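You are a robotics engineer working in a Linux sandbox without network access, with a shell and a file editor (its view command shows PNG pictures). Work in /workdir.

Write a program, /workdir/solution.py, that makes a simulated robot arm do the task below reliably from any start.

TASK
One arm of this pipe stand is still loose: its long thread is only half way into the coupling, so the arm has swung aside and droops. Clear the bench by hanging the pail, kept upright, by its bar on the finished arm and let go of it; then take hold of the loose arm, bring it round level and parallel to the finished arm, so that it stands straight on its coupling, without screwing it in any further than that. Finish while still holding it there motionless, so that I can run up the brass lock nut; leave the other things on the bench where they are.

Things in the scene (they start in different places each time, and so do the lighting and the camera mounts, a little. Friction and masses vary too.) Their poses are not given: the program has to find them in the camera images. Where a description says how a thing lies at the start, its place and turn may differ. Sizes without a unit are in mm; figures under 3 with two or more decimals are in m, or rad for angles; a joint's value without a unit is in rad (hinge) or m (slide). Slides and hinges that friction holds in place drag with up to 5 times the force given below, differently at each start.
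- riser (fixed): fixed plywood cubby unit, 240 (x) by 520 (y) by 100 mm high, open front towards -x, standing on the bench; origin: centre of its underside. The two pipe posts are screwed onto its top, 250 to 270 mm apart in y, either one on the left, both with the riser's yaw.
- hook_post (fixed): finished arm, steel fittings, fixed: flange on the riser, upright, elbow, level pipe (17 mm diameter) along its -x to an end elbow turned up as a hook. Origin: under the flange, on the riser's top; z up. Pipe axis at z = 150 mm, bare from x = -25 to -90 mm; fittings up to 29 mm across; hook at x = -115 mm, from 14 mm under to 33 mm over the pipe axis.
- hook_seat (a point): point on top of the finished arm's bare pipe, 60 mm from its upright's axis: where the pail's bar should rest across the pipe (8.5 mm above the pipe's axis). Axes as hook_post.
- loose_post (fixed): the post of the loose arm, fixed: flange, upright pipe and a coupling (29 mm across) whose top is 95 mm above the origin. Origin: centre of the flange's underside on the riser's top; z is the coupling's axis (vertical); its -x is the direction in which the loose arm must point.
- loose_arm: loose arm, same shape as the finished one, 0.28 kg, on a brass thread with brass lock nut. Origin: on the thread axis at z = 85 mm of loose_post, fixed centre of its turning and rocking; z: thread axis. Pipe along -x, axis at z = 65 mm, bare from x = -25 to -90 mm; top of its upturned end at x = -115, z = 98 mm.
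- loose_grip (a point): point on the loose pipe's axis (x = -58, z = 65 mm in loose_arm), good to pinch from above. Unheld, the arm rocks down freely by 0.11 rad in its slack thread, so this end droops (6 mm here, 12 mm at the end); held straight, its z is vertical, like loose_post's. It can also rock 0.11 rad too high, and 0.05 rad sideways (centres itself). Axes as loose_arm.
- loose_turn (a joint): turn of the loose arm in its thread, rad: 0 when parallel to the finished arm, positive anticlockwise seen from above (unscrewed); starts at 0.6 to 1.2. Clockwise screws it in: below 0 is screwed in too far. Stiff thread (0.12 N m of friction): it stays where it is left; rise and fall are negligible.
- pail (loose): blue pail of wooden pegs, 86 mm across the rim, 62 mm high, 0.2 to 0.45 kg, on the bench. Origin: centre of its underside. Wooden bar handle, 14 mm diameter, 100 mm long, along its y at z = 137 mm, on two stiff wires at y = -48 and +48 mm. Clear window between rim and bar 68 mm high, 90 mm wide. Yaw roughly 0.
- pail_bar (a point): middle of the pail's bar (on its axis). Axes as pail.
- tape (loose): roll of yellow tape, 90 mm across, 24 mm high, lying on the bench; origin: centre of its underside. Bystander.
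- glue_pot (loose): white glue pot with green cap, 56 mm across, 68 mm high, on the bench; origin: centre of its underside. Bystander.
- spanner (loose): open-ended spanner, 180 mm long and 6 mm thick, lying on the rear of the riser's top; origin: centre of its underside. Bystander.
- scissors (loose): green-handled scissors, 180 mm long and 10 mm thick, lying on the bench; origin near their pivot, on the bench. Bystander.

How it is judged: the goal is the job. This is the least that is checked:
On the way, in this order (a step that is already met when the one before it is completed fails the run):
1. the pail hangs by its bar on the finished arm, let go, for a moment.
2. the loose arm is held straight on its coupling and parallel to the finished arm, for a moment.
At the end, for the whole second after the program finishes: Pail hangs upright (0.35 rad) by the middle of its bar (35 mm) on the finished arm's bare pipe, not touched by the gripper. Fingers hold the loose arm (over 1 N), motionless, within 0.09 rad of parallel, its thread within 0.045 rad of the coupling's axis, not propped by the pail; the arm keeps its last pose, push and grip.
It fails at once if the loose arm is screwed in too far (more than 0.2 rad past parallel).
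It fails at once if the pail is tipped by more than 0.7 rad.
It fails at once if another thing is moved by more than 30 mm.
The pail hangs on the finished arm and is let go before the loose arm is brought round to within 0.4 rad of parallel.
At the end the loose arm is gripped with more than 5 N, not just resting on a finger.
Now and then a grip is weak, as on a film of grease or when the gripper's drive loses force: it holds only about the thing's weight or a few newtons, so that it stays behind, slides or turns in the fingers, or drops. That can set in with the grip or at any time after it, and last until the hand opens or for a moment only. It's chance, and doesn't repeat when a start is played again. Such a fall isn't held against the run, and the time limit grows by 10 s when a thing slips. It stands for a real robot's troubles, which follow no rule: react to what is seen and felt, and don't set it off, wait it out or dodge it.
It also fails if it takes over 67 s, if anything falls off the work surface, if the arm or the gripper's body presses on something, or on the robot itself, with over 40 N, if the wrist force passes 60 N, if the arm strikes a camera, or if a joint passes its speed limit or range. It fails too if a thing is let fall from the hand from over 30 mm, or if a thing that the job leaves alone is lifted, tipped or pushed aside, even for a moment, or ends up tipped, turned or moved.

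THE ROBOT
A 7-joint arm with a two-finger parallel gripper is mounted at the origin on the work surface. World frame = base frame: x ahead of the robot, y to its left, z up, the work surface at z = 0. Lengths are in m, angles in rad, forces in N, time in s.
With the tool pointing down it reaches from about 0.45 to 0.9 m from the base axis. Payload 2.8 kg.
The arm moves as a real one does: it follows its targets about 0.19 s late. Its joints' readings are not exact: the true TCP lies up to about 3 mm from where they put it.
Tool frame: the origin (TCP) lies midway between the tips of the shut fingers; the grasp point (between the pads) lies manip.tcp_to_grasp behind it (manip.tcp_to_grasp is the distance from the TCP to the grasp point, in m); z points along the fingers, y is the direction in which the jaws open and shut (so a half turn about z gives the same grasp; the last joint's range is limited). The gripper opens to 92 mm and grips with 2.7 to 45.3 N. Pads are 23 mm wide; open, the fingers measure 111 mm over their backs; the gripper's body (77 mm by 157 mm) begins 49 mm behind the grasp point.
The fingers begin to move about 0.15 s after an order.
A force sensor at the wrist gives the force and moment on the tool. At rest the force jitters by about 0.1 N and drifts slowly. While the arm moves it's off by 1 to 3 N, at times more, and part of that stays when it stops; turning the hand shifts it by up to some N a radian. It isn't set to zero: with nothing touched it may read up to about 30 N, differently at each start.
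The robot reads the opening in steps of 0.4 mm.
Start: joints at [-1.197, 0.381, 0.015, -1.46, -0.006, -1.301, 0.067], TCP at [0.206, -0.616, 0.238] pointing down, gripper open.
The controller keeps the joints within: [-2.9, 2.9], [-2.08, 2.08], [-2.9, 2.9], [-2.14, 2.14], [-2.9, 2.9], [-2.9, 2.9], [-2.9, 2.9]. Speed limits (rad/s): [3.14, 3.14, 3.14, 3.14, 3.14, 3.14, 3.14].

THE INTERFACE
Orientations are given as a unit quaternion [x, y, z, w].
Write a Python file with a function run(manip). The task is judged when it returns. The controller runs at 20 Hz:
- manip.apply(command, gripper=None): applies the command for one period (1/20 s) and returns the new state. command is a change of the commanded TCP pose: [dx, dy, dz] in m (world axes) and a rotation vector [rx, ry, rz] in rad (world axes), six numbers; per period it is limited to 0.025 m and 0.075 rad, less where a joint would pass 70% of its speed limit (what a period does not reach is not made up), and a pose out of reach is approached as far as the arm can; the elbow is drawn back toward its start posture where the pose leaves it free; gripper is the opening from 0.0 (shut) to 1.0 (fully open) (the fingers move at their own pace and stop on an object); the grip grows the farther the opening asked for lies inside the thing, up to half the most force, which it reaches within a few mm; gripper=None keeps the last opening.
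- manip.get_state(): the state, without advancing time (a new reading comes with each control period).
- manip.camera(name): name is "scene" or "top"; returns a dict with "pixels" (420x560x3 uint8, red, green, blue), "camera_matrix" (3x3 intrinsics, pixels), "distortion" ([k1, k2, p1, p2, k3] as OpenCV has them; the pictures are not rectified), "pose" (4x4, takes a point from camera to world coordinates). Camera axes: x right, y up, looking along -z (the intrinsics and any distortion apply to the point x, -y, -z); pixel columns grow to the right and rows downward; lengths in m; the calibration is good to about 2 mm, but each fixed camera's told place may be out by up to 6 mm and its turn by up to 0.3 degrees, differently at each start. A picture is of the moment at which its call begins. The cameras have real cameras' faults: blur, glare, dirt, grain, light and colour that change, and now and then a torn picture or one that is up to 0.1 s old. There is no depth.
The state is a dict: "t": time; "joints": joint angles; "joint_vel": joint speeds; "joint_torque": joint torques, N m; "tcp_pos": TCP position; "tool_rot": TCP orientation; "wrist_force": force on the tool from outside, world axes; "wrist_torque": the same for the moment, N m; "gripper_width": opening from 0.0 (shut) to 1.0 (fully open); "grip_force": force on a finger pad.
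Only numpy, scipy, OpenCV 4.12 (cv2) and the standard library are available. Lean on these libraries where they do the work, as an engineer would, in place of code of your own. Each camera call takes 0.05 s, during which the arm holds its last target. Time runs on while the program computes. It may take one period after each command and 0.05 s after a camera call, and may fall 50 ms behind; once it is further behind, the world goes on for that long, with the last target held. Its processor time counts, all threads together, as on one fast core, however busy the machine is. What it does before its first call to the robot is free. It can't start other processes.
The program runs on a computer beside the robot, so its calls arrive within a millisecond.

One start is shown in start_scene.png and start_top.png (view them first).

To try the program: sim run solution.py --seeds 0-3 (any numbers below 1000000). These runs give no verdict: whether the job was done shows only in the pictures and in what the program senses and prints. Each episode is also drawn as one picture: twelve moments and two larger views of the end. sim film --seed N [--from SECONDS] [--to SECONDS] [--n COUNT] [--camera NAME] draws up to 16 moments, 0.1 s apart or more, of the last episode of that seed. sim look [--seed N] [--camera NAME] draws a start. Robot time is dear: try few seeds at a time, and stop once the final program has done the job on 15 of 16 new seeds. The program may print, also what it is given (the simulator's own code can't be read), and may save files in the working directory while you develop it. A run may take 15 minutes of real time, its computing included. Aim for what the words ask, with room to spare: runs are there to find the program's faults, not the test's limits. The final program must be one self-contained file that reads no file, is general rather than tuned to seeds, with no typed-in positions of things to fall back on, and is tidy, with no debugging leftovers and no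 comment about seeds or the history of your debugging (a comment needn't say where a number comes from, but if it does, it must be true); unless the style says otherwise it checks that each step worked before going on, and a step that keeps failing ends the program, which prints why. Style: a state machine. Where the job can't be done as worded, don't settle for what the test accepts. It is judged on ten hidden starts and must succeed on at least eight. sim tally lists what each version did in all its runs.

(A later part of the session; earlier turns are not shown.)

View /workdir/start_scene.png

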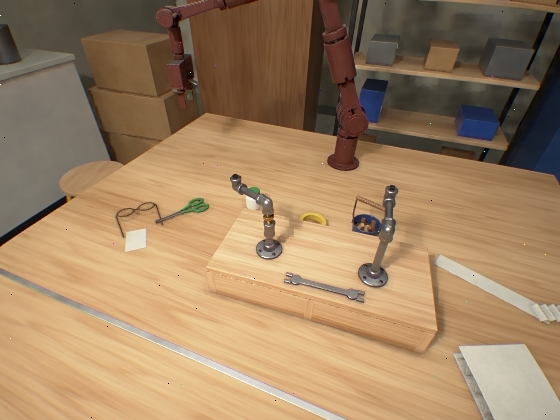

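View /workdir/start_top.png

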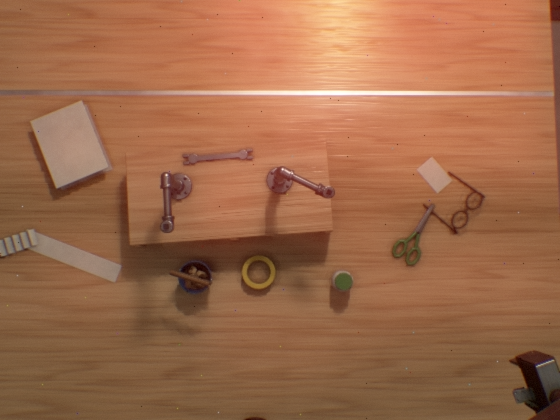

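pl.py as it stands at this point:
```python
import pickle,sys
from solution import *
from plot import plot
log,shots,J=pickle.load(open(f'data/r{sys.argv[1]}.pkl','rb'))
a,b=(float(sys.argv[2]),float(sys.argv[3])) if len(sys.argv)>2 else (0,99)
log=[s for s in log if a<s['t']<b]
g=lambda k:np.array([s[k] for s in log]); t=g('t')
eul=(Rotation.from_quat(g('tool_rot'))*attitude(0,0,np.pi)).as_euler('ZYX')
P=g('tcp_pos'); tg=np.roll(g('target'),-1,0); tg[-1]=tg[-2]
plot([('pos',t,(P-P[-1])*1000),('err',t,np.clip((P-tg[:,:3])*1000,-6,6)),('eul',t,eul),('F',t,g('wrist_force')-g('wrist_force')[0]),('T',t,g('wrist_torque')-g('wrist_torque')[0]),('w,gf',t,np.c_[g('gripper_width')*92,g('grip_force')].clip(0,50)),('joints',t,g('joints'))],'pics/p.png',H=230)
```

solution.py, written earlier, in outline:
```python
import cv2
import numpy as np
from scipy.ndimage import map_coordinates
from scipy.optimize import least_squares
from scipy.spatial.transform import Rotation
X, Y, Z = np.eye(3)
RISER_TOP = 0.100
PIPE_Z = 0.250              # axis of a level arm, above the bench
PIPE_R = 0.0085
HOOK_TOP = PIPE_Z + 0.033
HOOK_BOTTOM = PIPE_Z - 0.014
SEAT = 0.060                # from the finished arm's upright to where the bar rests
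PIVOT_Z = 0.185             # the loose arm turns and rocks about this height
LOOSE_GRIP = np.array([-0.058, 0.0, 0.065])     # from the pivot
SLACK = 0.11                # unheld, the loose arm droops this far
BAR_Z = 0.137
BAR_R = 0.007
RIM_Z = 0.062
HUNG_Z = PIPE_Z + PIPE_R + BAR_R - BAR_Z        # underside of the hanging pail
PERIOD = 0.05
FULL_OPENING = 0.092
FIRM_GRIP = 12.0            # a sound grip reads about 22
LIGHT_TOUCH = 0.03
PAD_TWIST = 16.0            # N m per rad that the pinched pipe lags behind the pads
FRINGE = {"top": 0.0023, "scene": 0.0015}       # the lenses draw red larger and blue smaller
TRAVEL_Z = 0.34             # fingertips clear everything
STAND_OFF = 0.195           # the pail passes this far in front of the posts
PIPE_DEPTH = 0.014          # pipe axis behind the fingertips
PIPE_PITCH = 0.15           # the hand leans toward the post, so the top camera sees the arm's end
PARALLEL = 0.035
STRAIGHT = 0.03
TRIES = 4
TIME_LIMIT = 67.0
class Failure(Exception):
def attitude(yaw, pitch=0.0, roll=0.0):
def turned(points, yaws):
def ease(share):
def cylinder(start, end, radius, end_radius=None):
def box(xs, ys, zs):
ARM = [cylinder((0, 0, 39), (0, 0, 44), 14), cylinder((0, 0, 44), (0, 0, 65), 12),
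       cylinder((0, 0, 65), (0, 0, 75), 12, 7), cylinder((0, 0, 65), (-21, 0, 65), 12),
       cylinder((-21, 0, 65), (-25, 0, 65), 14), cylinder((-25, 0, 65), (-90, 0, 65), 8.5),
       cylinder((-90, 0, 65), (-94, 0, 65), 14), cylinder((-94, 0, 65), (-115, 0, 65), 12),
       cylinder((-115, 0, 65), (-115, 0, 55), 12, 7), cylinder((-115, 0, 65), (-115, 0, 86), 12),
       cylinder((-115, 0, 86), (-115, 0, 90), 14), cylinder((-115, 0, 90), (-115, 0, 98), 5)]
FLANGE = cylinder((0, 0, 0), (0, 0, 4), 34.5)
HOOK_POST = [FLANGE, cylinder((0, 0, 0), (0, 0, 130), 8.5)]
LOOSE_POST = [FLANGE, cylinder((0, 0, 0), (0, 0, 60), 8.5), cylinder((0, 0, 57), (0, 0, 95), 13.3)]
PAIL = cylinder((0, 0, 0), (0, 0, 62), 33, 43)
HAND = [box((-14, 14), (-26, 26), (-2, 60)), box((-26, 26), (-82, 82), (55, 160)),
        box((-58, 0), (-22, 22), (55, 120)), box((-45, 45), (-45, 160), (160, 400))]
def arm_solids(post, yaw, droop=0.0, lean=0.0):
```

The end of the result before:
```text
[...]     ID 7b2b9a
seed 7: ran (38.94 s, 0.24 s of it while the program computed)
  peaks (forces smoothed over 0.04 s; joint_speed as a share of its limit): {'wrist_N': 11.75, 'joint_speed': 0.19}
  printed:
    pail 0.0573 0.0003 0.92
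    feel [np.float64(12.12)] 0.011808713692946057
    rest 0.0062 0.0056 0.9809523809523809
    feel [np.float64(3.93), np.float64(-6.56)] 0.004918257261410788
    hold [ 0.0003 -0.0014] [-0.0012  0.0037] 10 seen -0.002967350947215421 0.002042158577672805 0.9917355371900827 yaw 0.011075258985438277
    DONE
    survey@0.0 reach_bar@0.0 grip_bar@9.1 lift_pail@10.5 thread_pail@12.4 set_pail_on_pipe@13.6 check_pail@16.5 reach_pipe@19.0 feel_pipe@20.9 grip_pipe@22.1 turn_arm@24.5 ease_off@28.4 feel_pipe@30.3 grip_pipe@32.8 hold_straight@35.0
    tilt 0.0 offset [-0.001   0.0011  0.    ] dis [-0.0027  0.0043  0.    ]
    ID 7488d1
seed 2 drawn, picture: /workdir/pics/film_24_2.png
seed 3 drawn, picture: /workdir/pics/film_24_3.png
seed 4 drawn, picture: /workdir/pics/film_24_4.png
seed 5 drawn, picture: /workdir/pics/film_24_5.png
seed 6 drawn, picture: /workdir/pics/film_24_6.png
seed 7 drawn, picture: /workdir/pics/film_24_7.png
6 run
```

```bash
cd /workdir; python3 pl.py 3 8.5 13; cat > sv.py <<'E'
import pickle,sys
from solution import *
def draw(v,solids,hid,c,k=6,h=45):
    x0,y0=(c-[h,h]).astype(int)
    im=np.exp(v.log)-6; im=im[y0:y0+2*h,x0:x0+2*h,::-1]; im=np.clip(im*140/im.mean(),0,255).astype(np.uint8)
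    im=cv2.resize(im,None,fx=k,fy=k,interpolation=cv2.INTER_CUBIC)
    o=Outline(v,solids,hid)
    for q in o.pixels(solids): cv2.circle(im,tuple(np.round((q-[x0,y0]+.5)*k-.5).astype(int)),1,(0,255,0),-1)
    return im
def groups(seed):
    log,shots,J=pickle.load(open(f'data/r{seed}.pkl','rb')); out=[]
    for i in range(len(shots)-5):
        if [s[2] for s in shots[i:i+6]]==['top']*3+['scene']*3 and shots[i][1] in('ease_off','hold_straight','after'):
            st=shots[i][0]; eul=(Rotation.from_quat(st['tool_rot'])*attitude(0,0,np.pi)).as_euler('ZYX')
            out.append((shots[i][1],st,eul,[View([s[3] for s in shots[i+3*n:i+3*n+3]],FRINGE[c]) for n,c in enumerate(('top','scene'))]))
    return out,J
if __name__=='__main__':
  rows=[]
  for seed in sys.argv[1:]:
    G,J=groups(seed); r=[]
    for name,st,eul,V in (G[0],G[-1]):
        hid=[attitude(*eul).apply(s)+st['tcp_pos']-J['offset'] for s in HAND]
        for n in(0,1):
            r.append(draw(V[n],[s+n*J['disagreement'] for s in arm_solids(J['loose'],eul[0],SLACK*(name=='ease_off'))],hid,V[n].project(st['tcp_pos']),5))
    rows.append(np.hstack(r))
  cv2.imwrite('pics/z.png',np.vstack(rows))
E
python3 sv.py 2 6 3 5
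```

View /workdir/pics/p.png

View /workdir/pics/z.png

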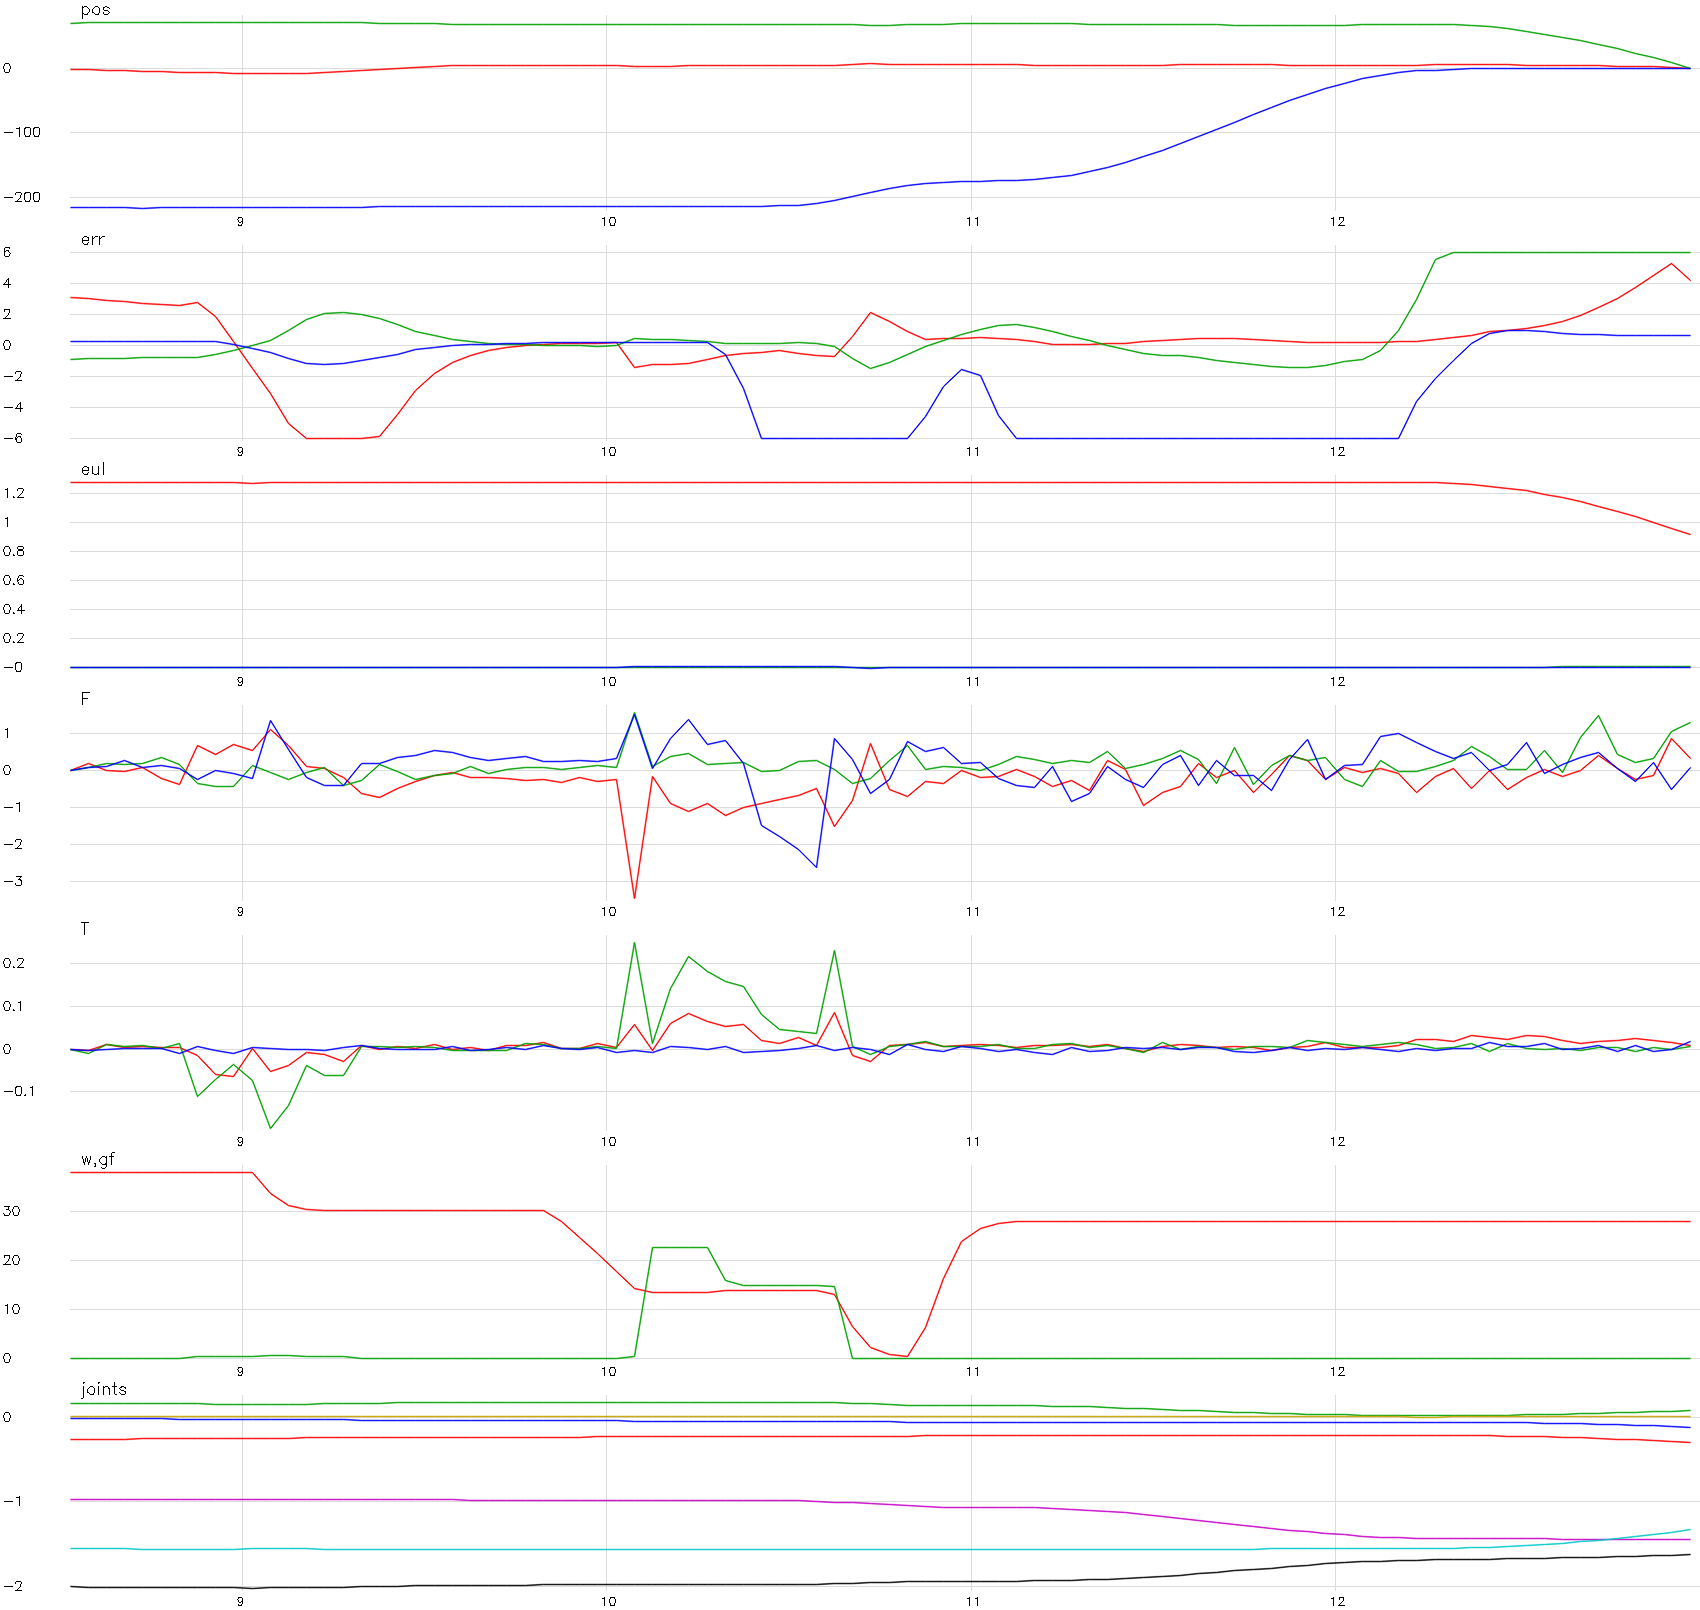

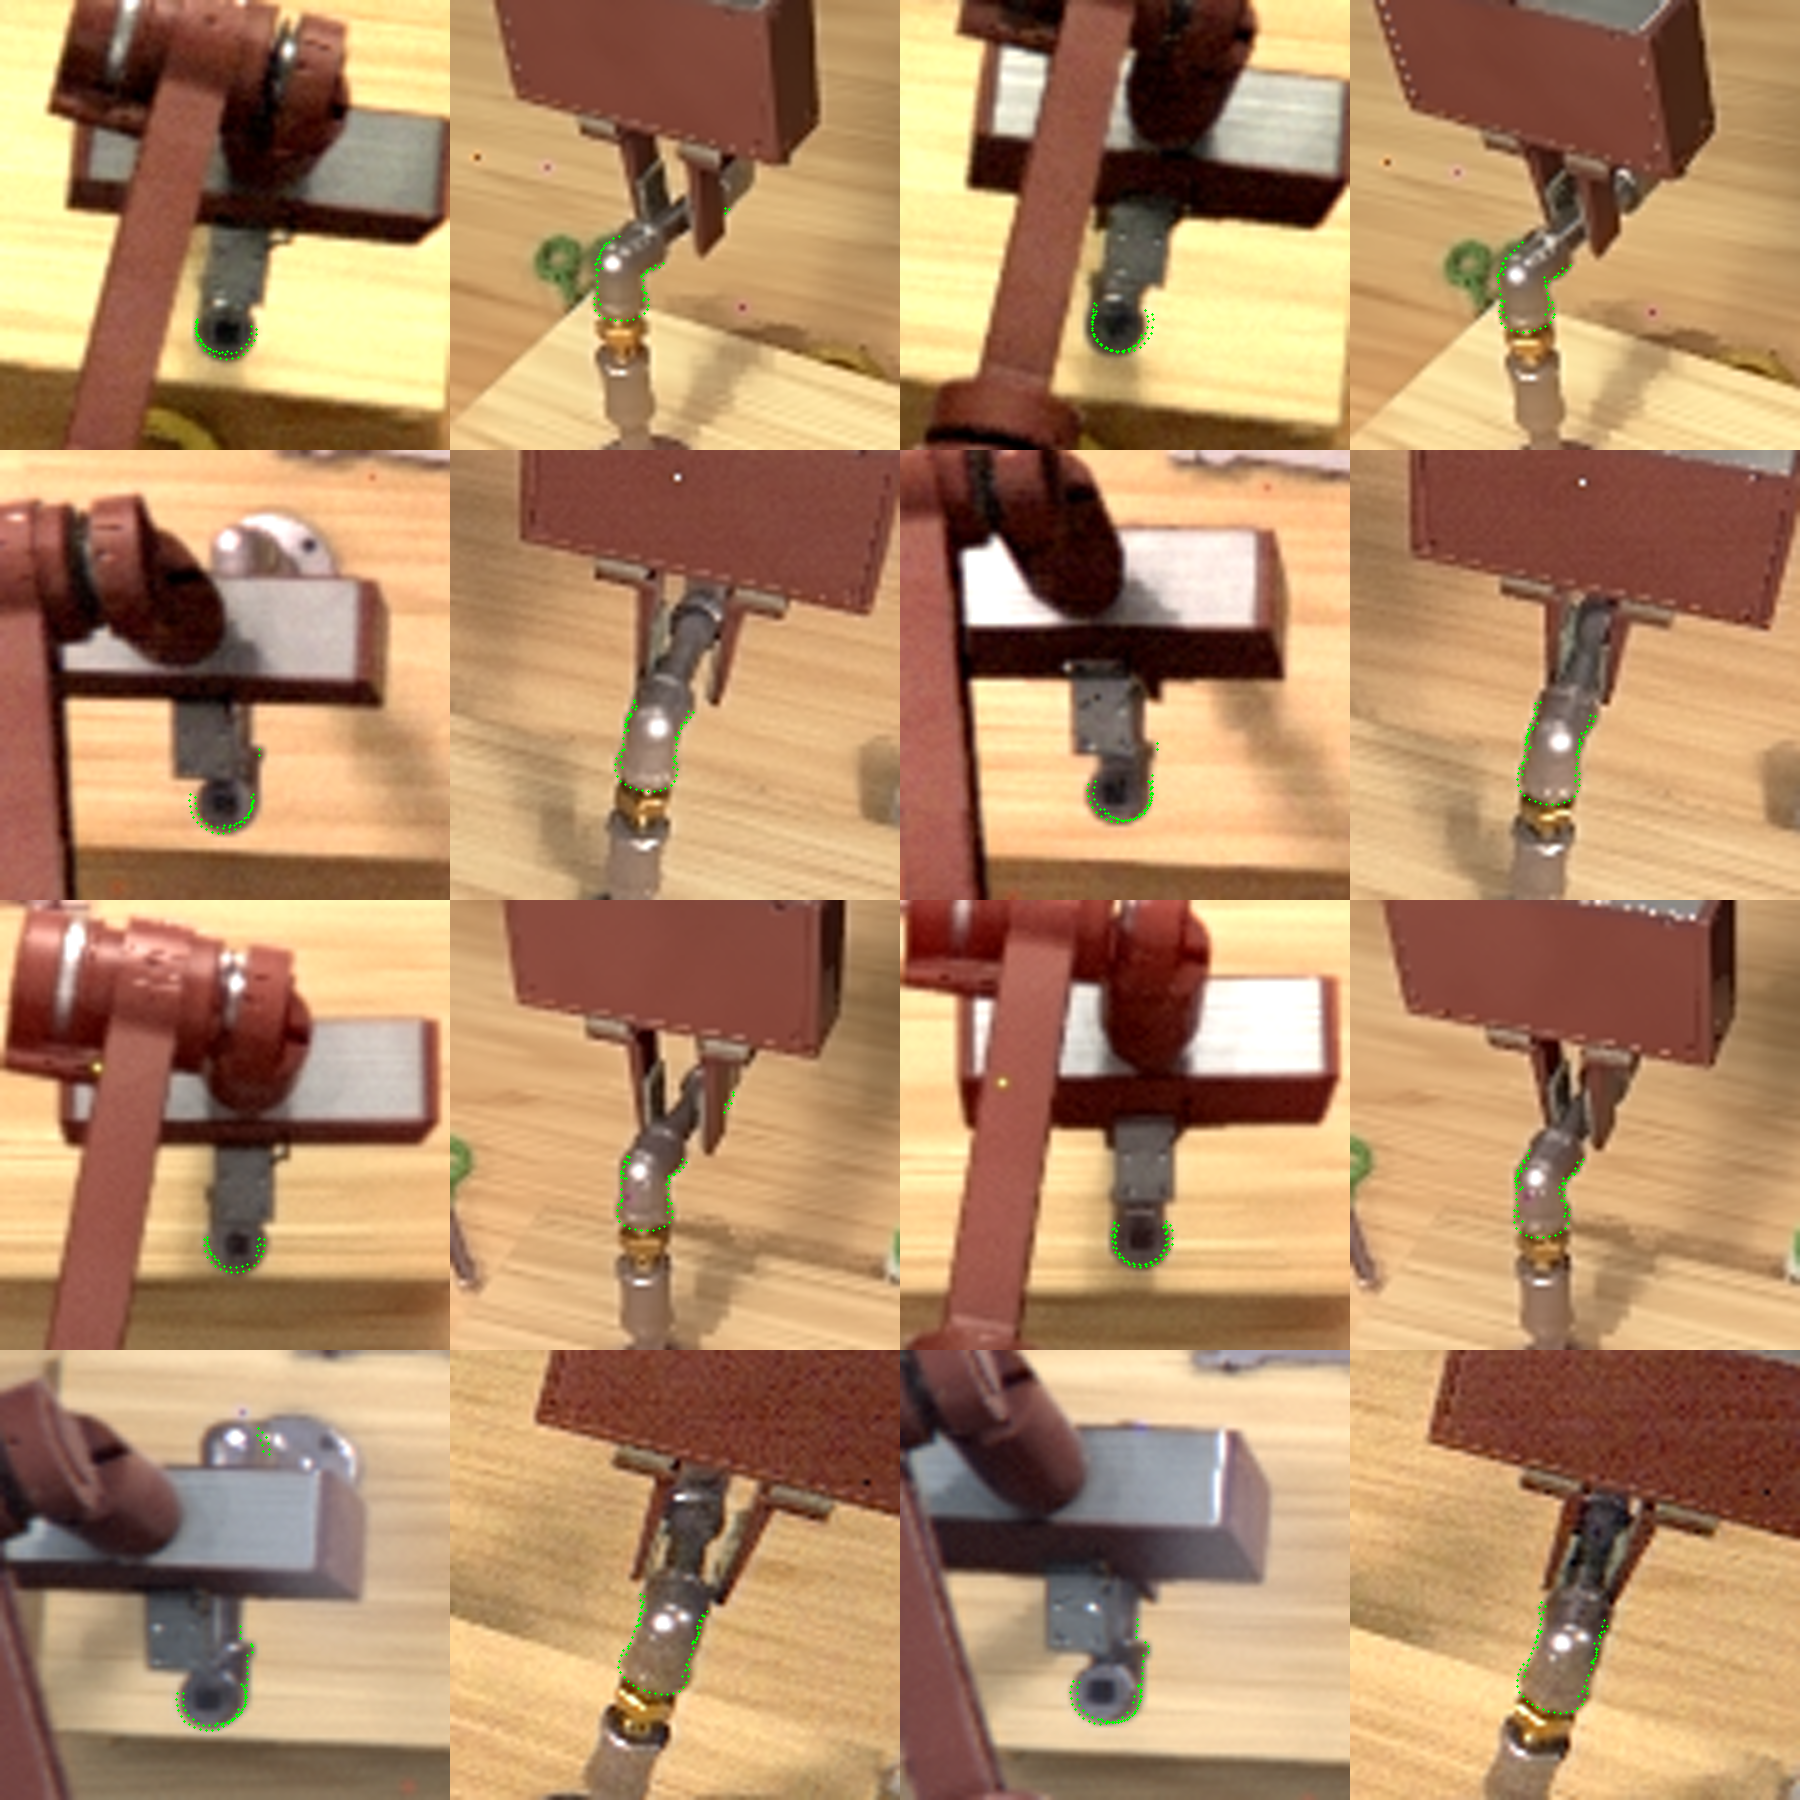

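```bash
cd /workdir; python3 pl.py 2 27 45; cat > t6.py <<'E'
from sv import *
np.set_printoptions(precision=4,suppress=True,linewidth=150)
for seed in sys.argv[1:]:
    G,J=groups(seed); print(seed)
    for name,st,eul,V in G:
        hid=[attitude(*eul).apply(s)+st['tcp_pos']-J['offset'] for s in HAND]
        model=lambda p,n:[s+n*J['disagreement'] for s in arm_solids(J['loose'],*p)]
        d=SLACK*(name=='ease_off')
        a=fit_outline(V,model,[eul[0],d,0],[1e-4,.1,.1],(2,1.5),hid)
        b=fit_outline(V,model,[eul[0],d,0],[.1,.1,.1],(2,1.5),hid)
        c=fit_outline(V,model,[eul[0],d,0],[.1,1e-4,1e-4],(2,1.5),hid)
        z=[J['hook'][2],d,0]
        print('  %-14s'%name,'%.4f'%(eul[0]-z[0]),(a[0]-z)[1:],round(a[1],2),b[0]-z,'%.4f'%(c[0][0]-z[0]))
E
python3 t6.py 0 1 2 3 4 5 6 7
```

View /workdir/pics/p.png

```text
0
  ease_off       0.0052 [-0.0005  0.0019] 0.99 [ 0.0038 -0.0004  0.0032] 0.0059
  hold_straight  0.0055 [ 0.0066 -0.0037] 0.98 [ 0.0035  0.0069 -0.0017] 0.0026
  after          0.0050 [0.0025 0.0011] 0.96 [ 0.006   0.0027 -0.0001] 0.0061
1
  ease_off       0.0036 [-0.0027  0.0008] 0.84 [-0.0001 -0.0006  0.0046] 0.0031
  hold_straight  0.0033 [ 0.0104 -0.0066] 0.91 [ 0.0039  0.0104 -0.0073] -0.0007
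  after          0.0028 [ 0.0103 -0.0028] 0.88 [ 0.0045  0.0102 -0.0046] 0.0012
2
  ease_off       0.0069 [-0.0022  0.0132] 0.86 [ 0.0066 -0.0021  0.0113] 0.0137
  ease_off       0.0088 [-0.0108 -0.0267] 0.75 [-0.0218 -0.0063  0.0121] -0.0128
  hold_straight  -0.0056 [ 0.0078 -0.0228] 0.92 [-0.0168  0.0094 -0.0081] -0.0227
  after          -0.0058 [ 0.0067 -0.0308] 0.89 [-0.0229  0.0089 -0.0071] -0.0285
3
  ease_off       0.0031 [-0.0061  0.0095] 0.95 [ 0.0076 -0.0054  0.0055] 0.0114
  hold_straight  0.0111 [ 0.0084 -0.0111] 0.98 [ 0.004   0.009  -0.0048] 0.0003
  after          0.0105 [ 0.0066 -0.0076] 0.99 [ 0.0075  0.0069 -0.0053] 0.0032
4
  ease_off       0.0056 [-0.0073 -0.0017] 0.98 [ 0.0066 -0.007  -0.0027] 0.0054
  hold_straight  0.0065 [-0.0031 -0.0078] 0.98 [ 0.0096 -0.0036 -0.0113] 0.0023
  after          0.0059 [-0.0042 -0.0051] 0.98 [ 0.0097 -0.0044 -0.0093] 0.0034
5
  ease_off       0.0025 [-0.0052 -0.0025] 0.94 [ 0.0102 -0.0093 -0.0062] 0.0022
  hold_straight  0.0027 [ 0.0069 -0.0077] 0.96 [ 0.0139  0.0032 -0.0129] 0.0061
  after          0.0023 [ 0.0012 -0.0055] 0.95 [ 0.012  -0.0006 -0.0099] 0.0040
6
  ease_off       0.0030 [0.0115 0.023 ] 0.98 [ 0.0278 -0.0022  0.0014] 0.0284
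  hold_straight  0.0286 [-0.0007 -0.0095] 0.98 [ 0.0244  0.0002 -0.0062] 0.0201
  after          0.0287 [ 0.0018 -0.0096] 0.99 [ 0.0213  0.0037 -0.0048] 0.0190
7
  ease_off       0.0063 [-0.0092 -0.0005] 0.97 [ 0.0068 -0.0093 -0.001 ] 0.0061
  hold_straight  0.0061 [-0.0029  0.0011] 0.99 [ 0.003  -0.0024  0.0045] 0.0057
  after          0.0056 [-0.0033  0.004 ] 0.98 [ 0.0037 -0.003   0.006 ] 0.0076
```

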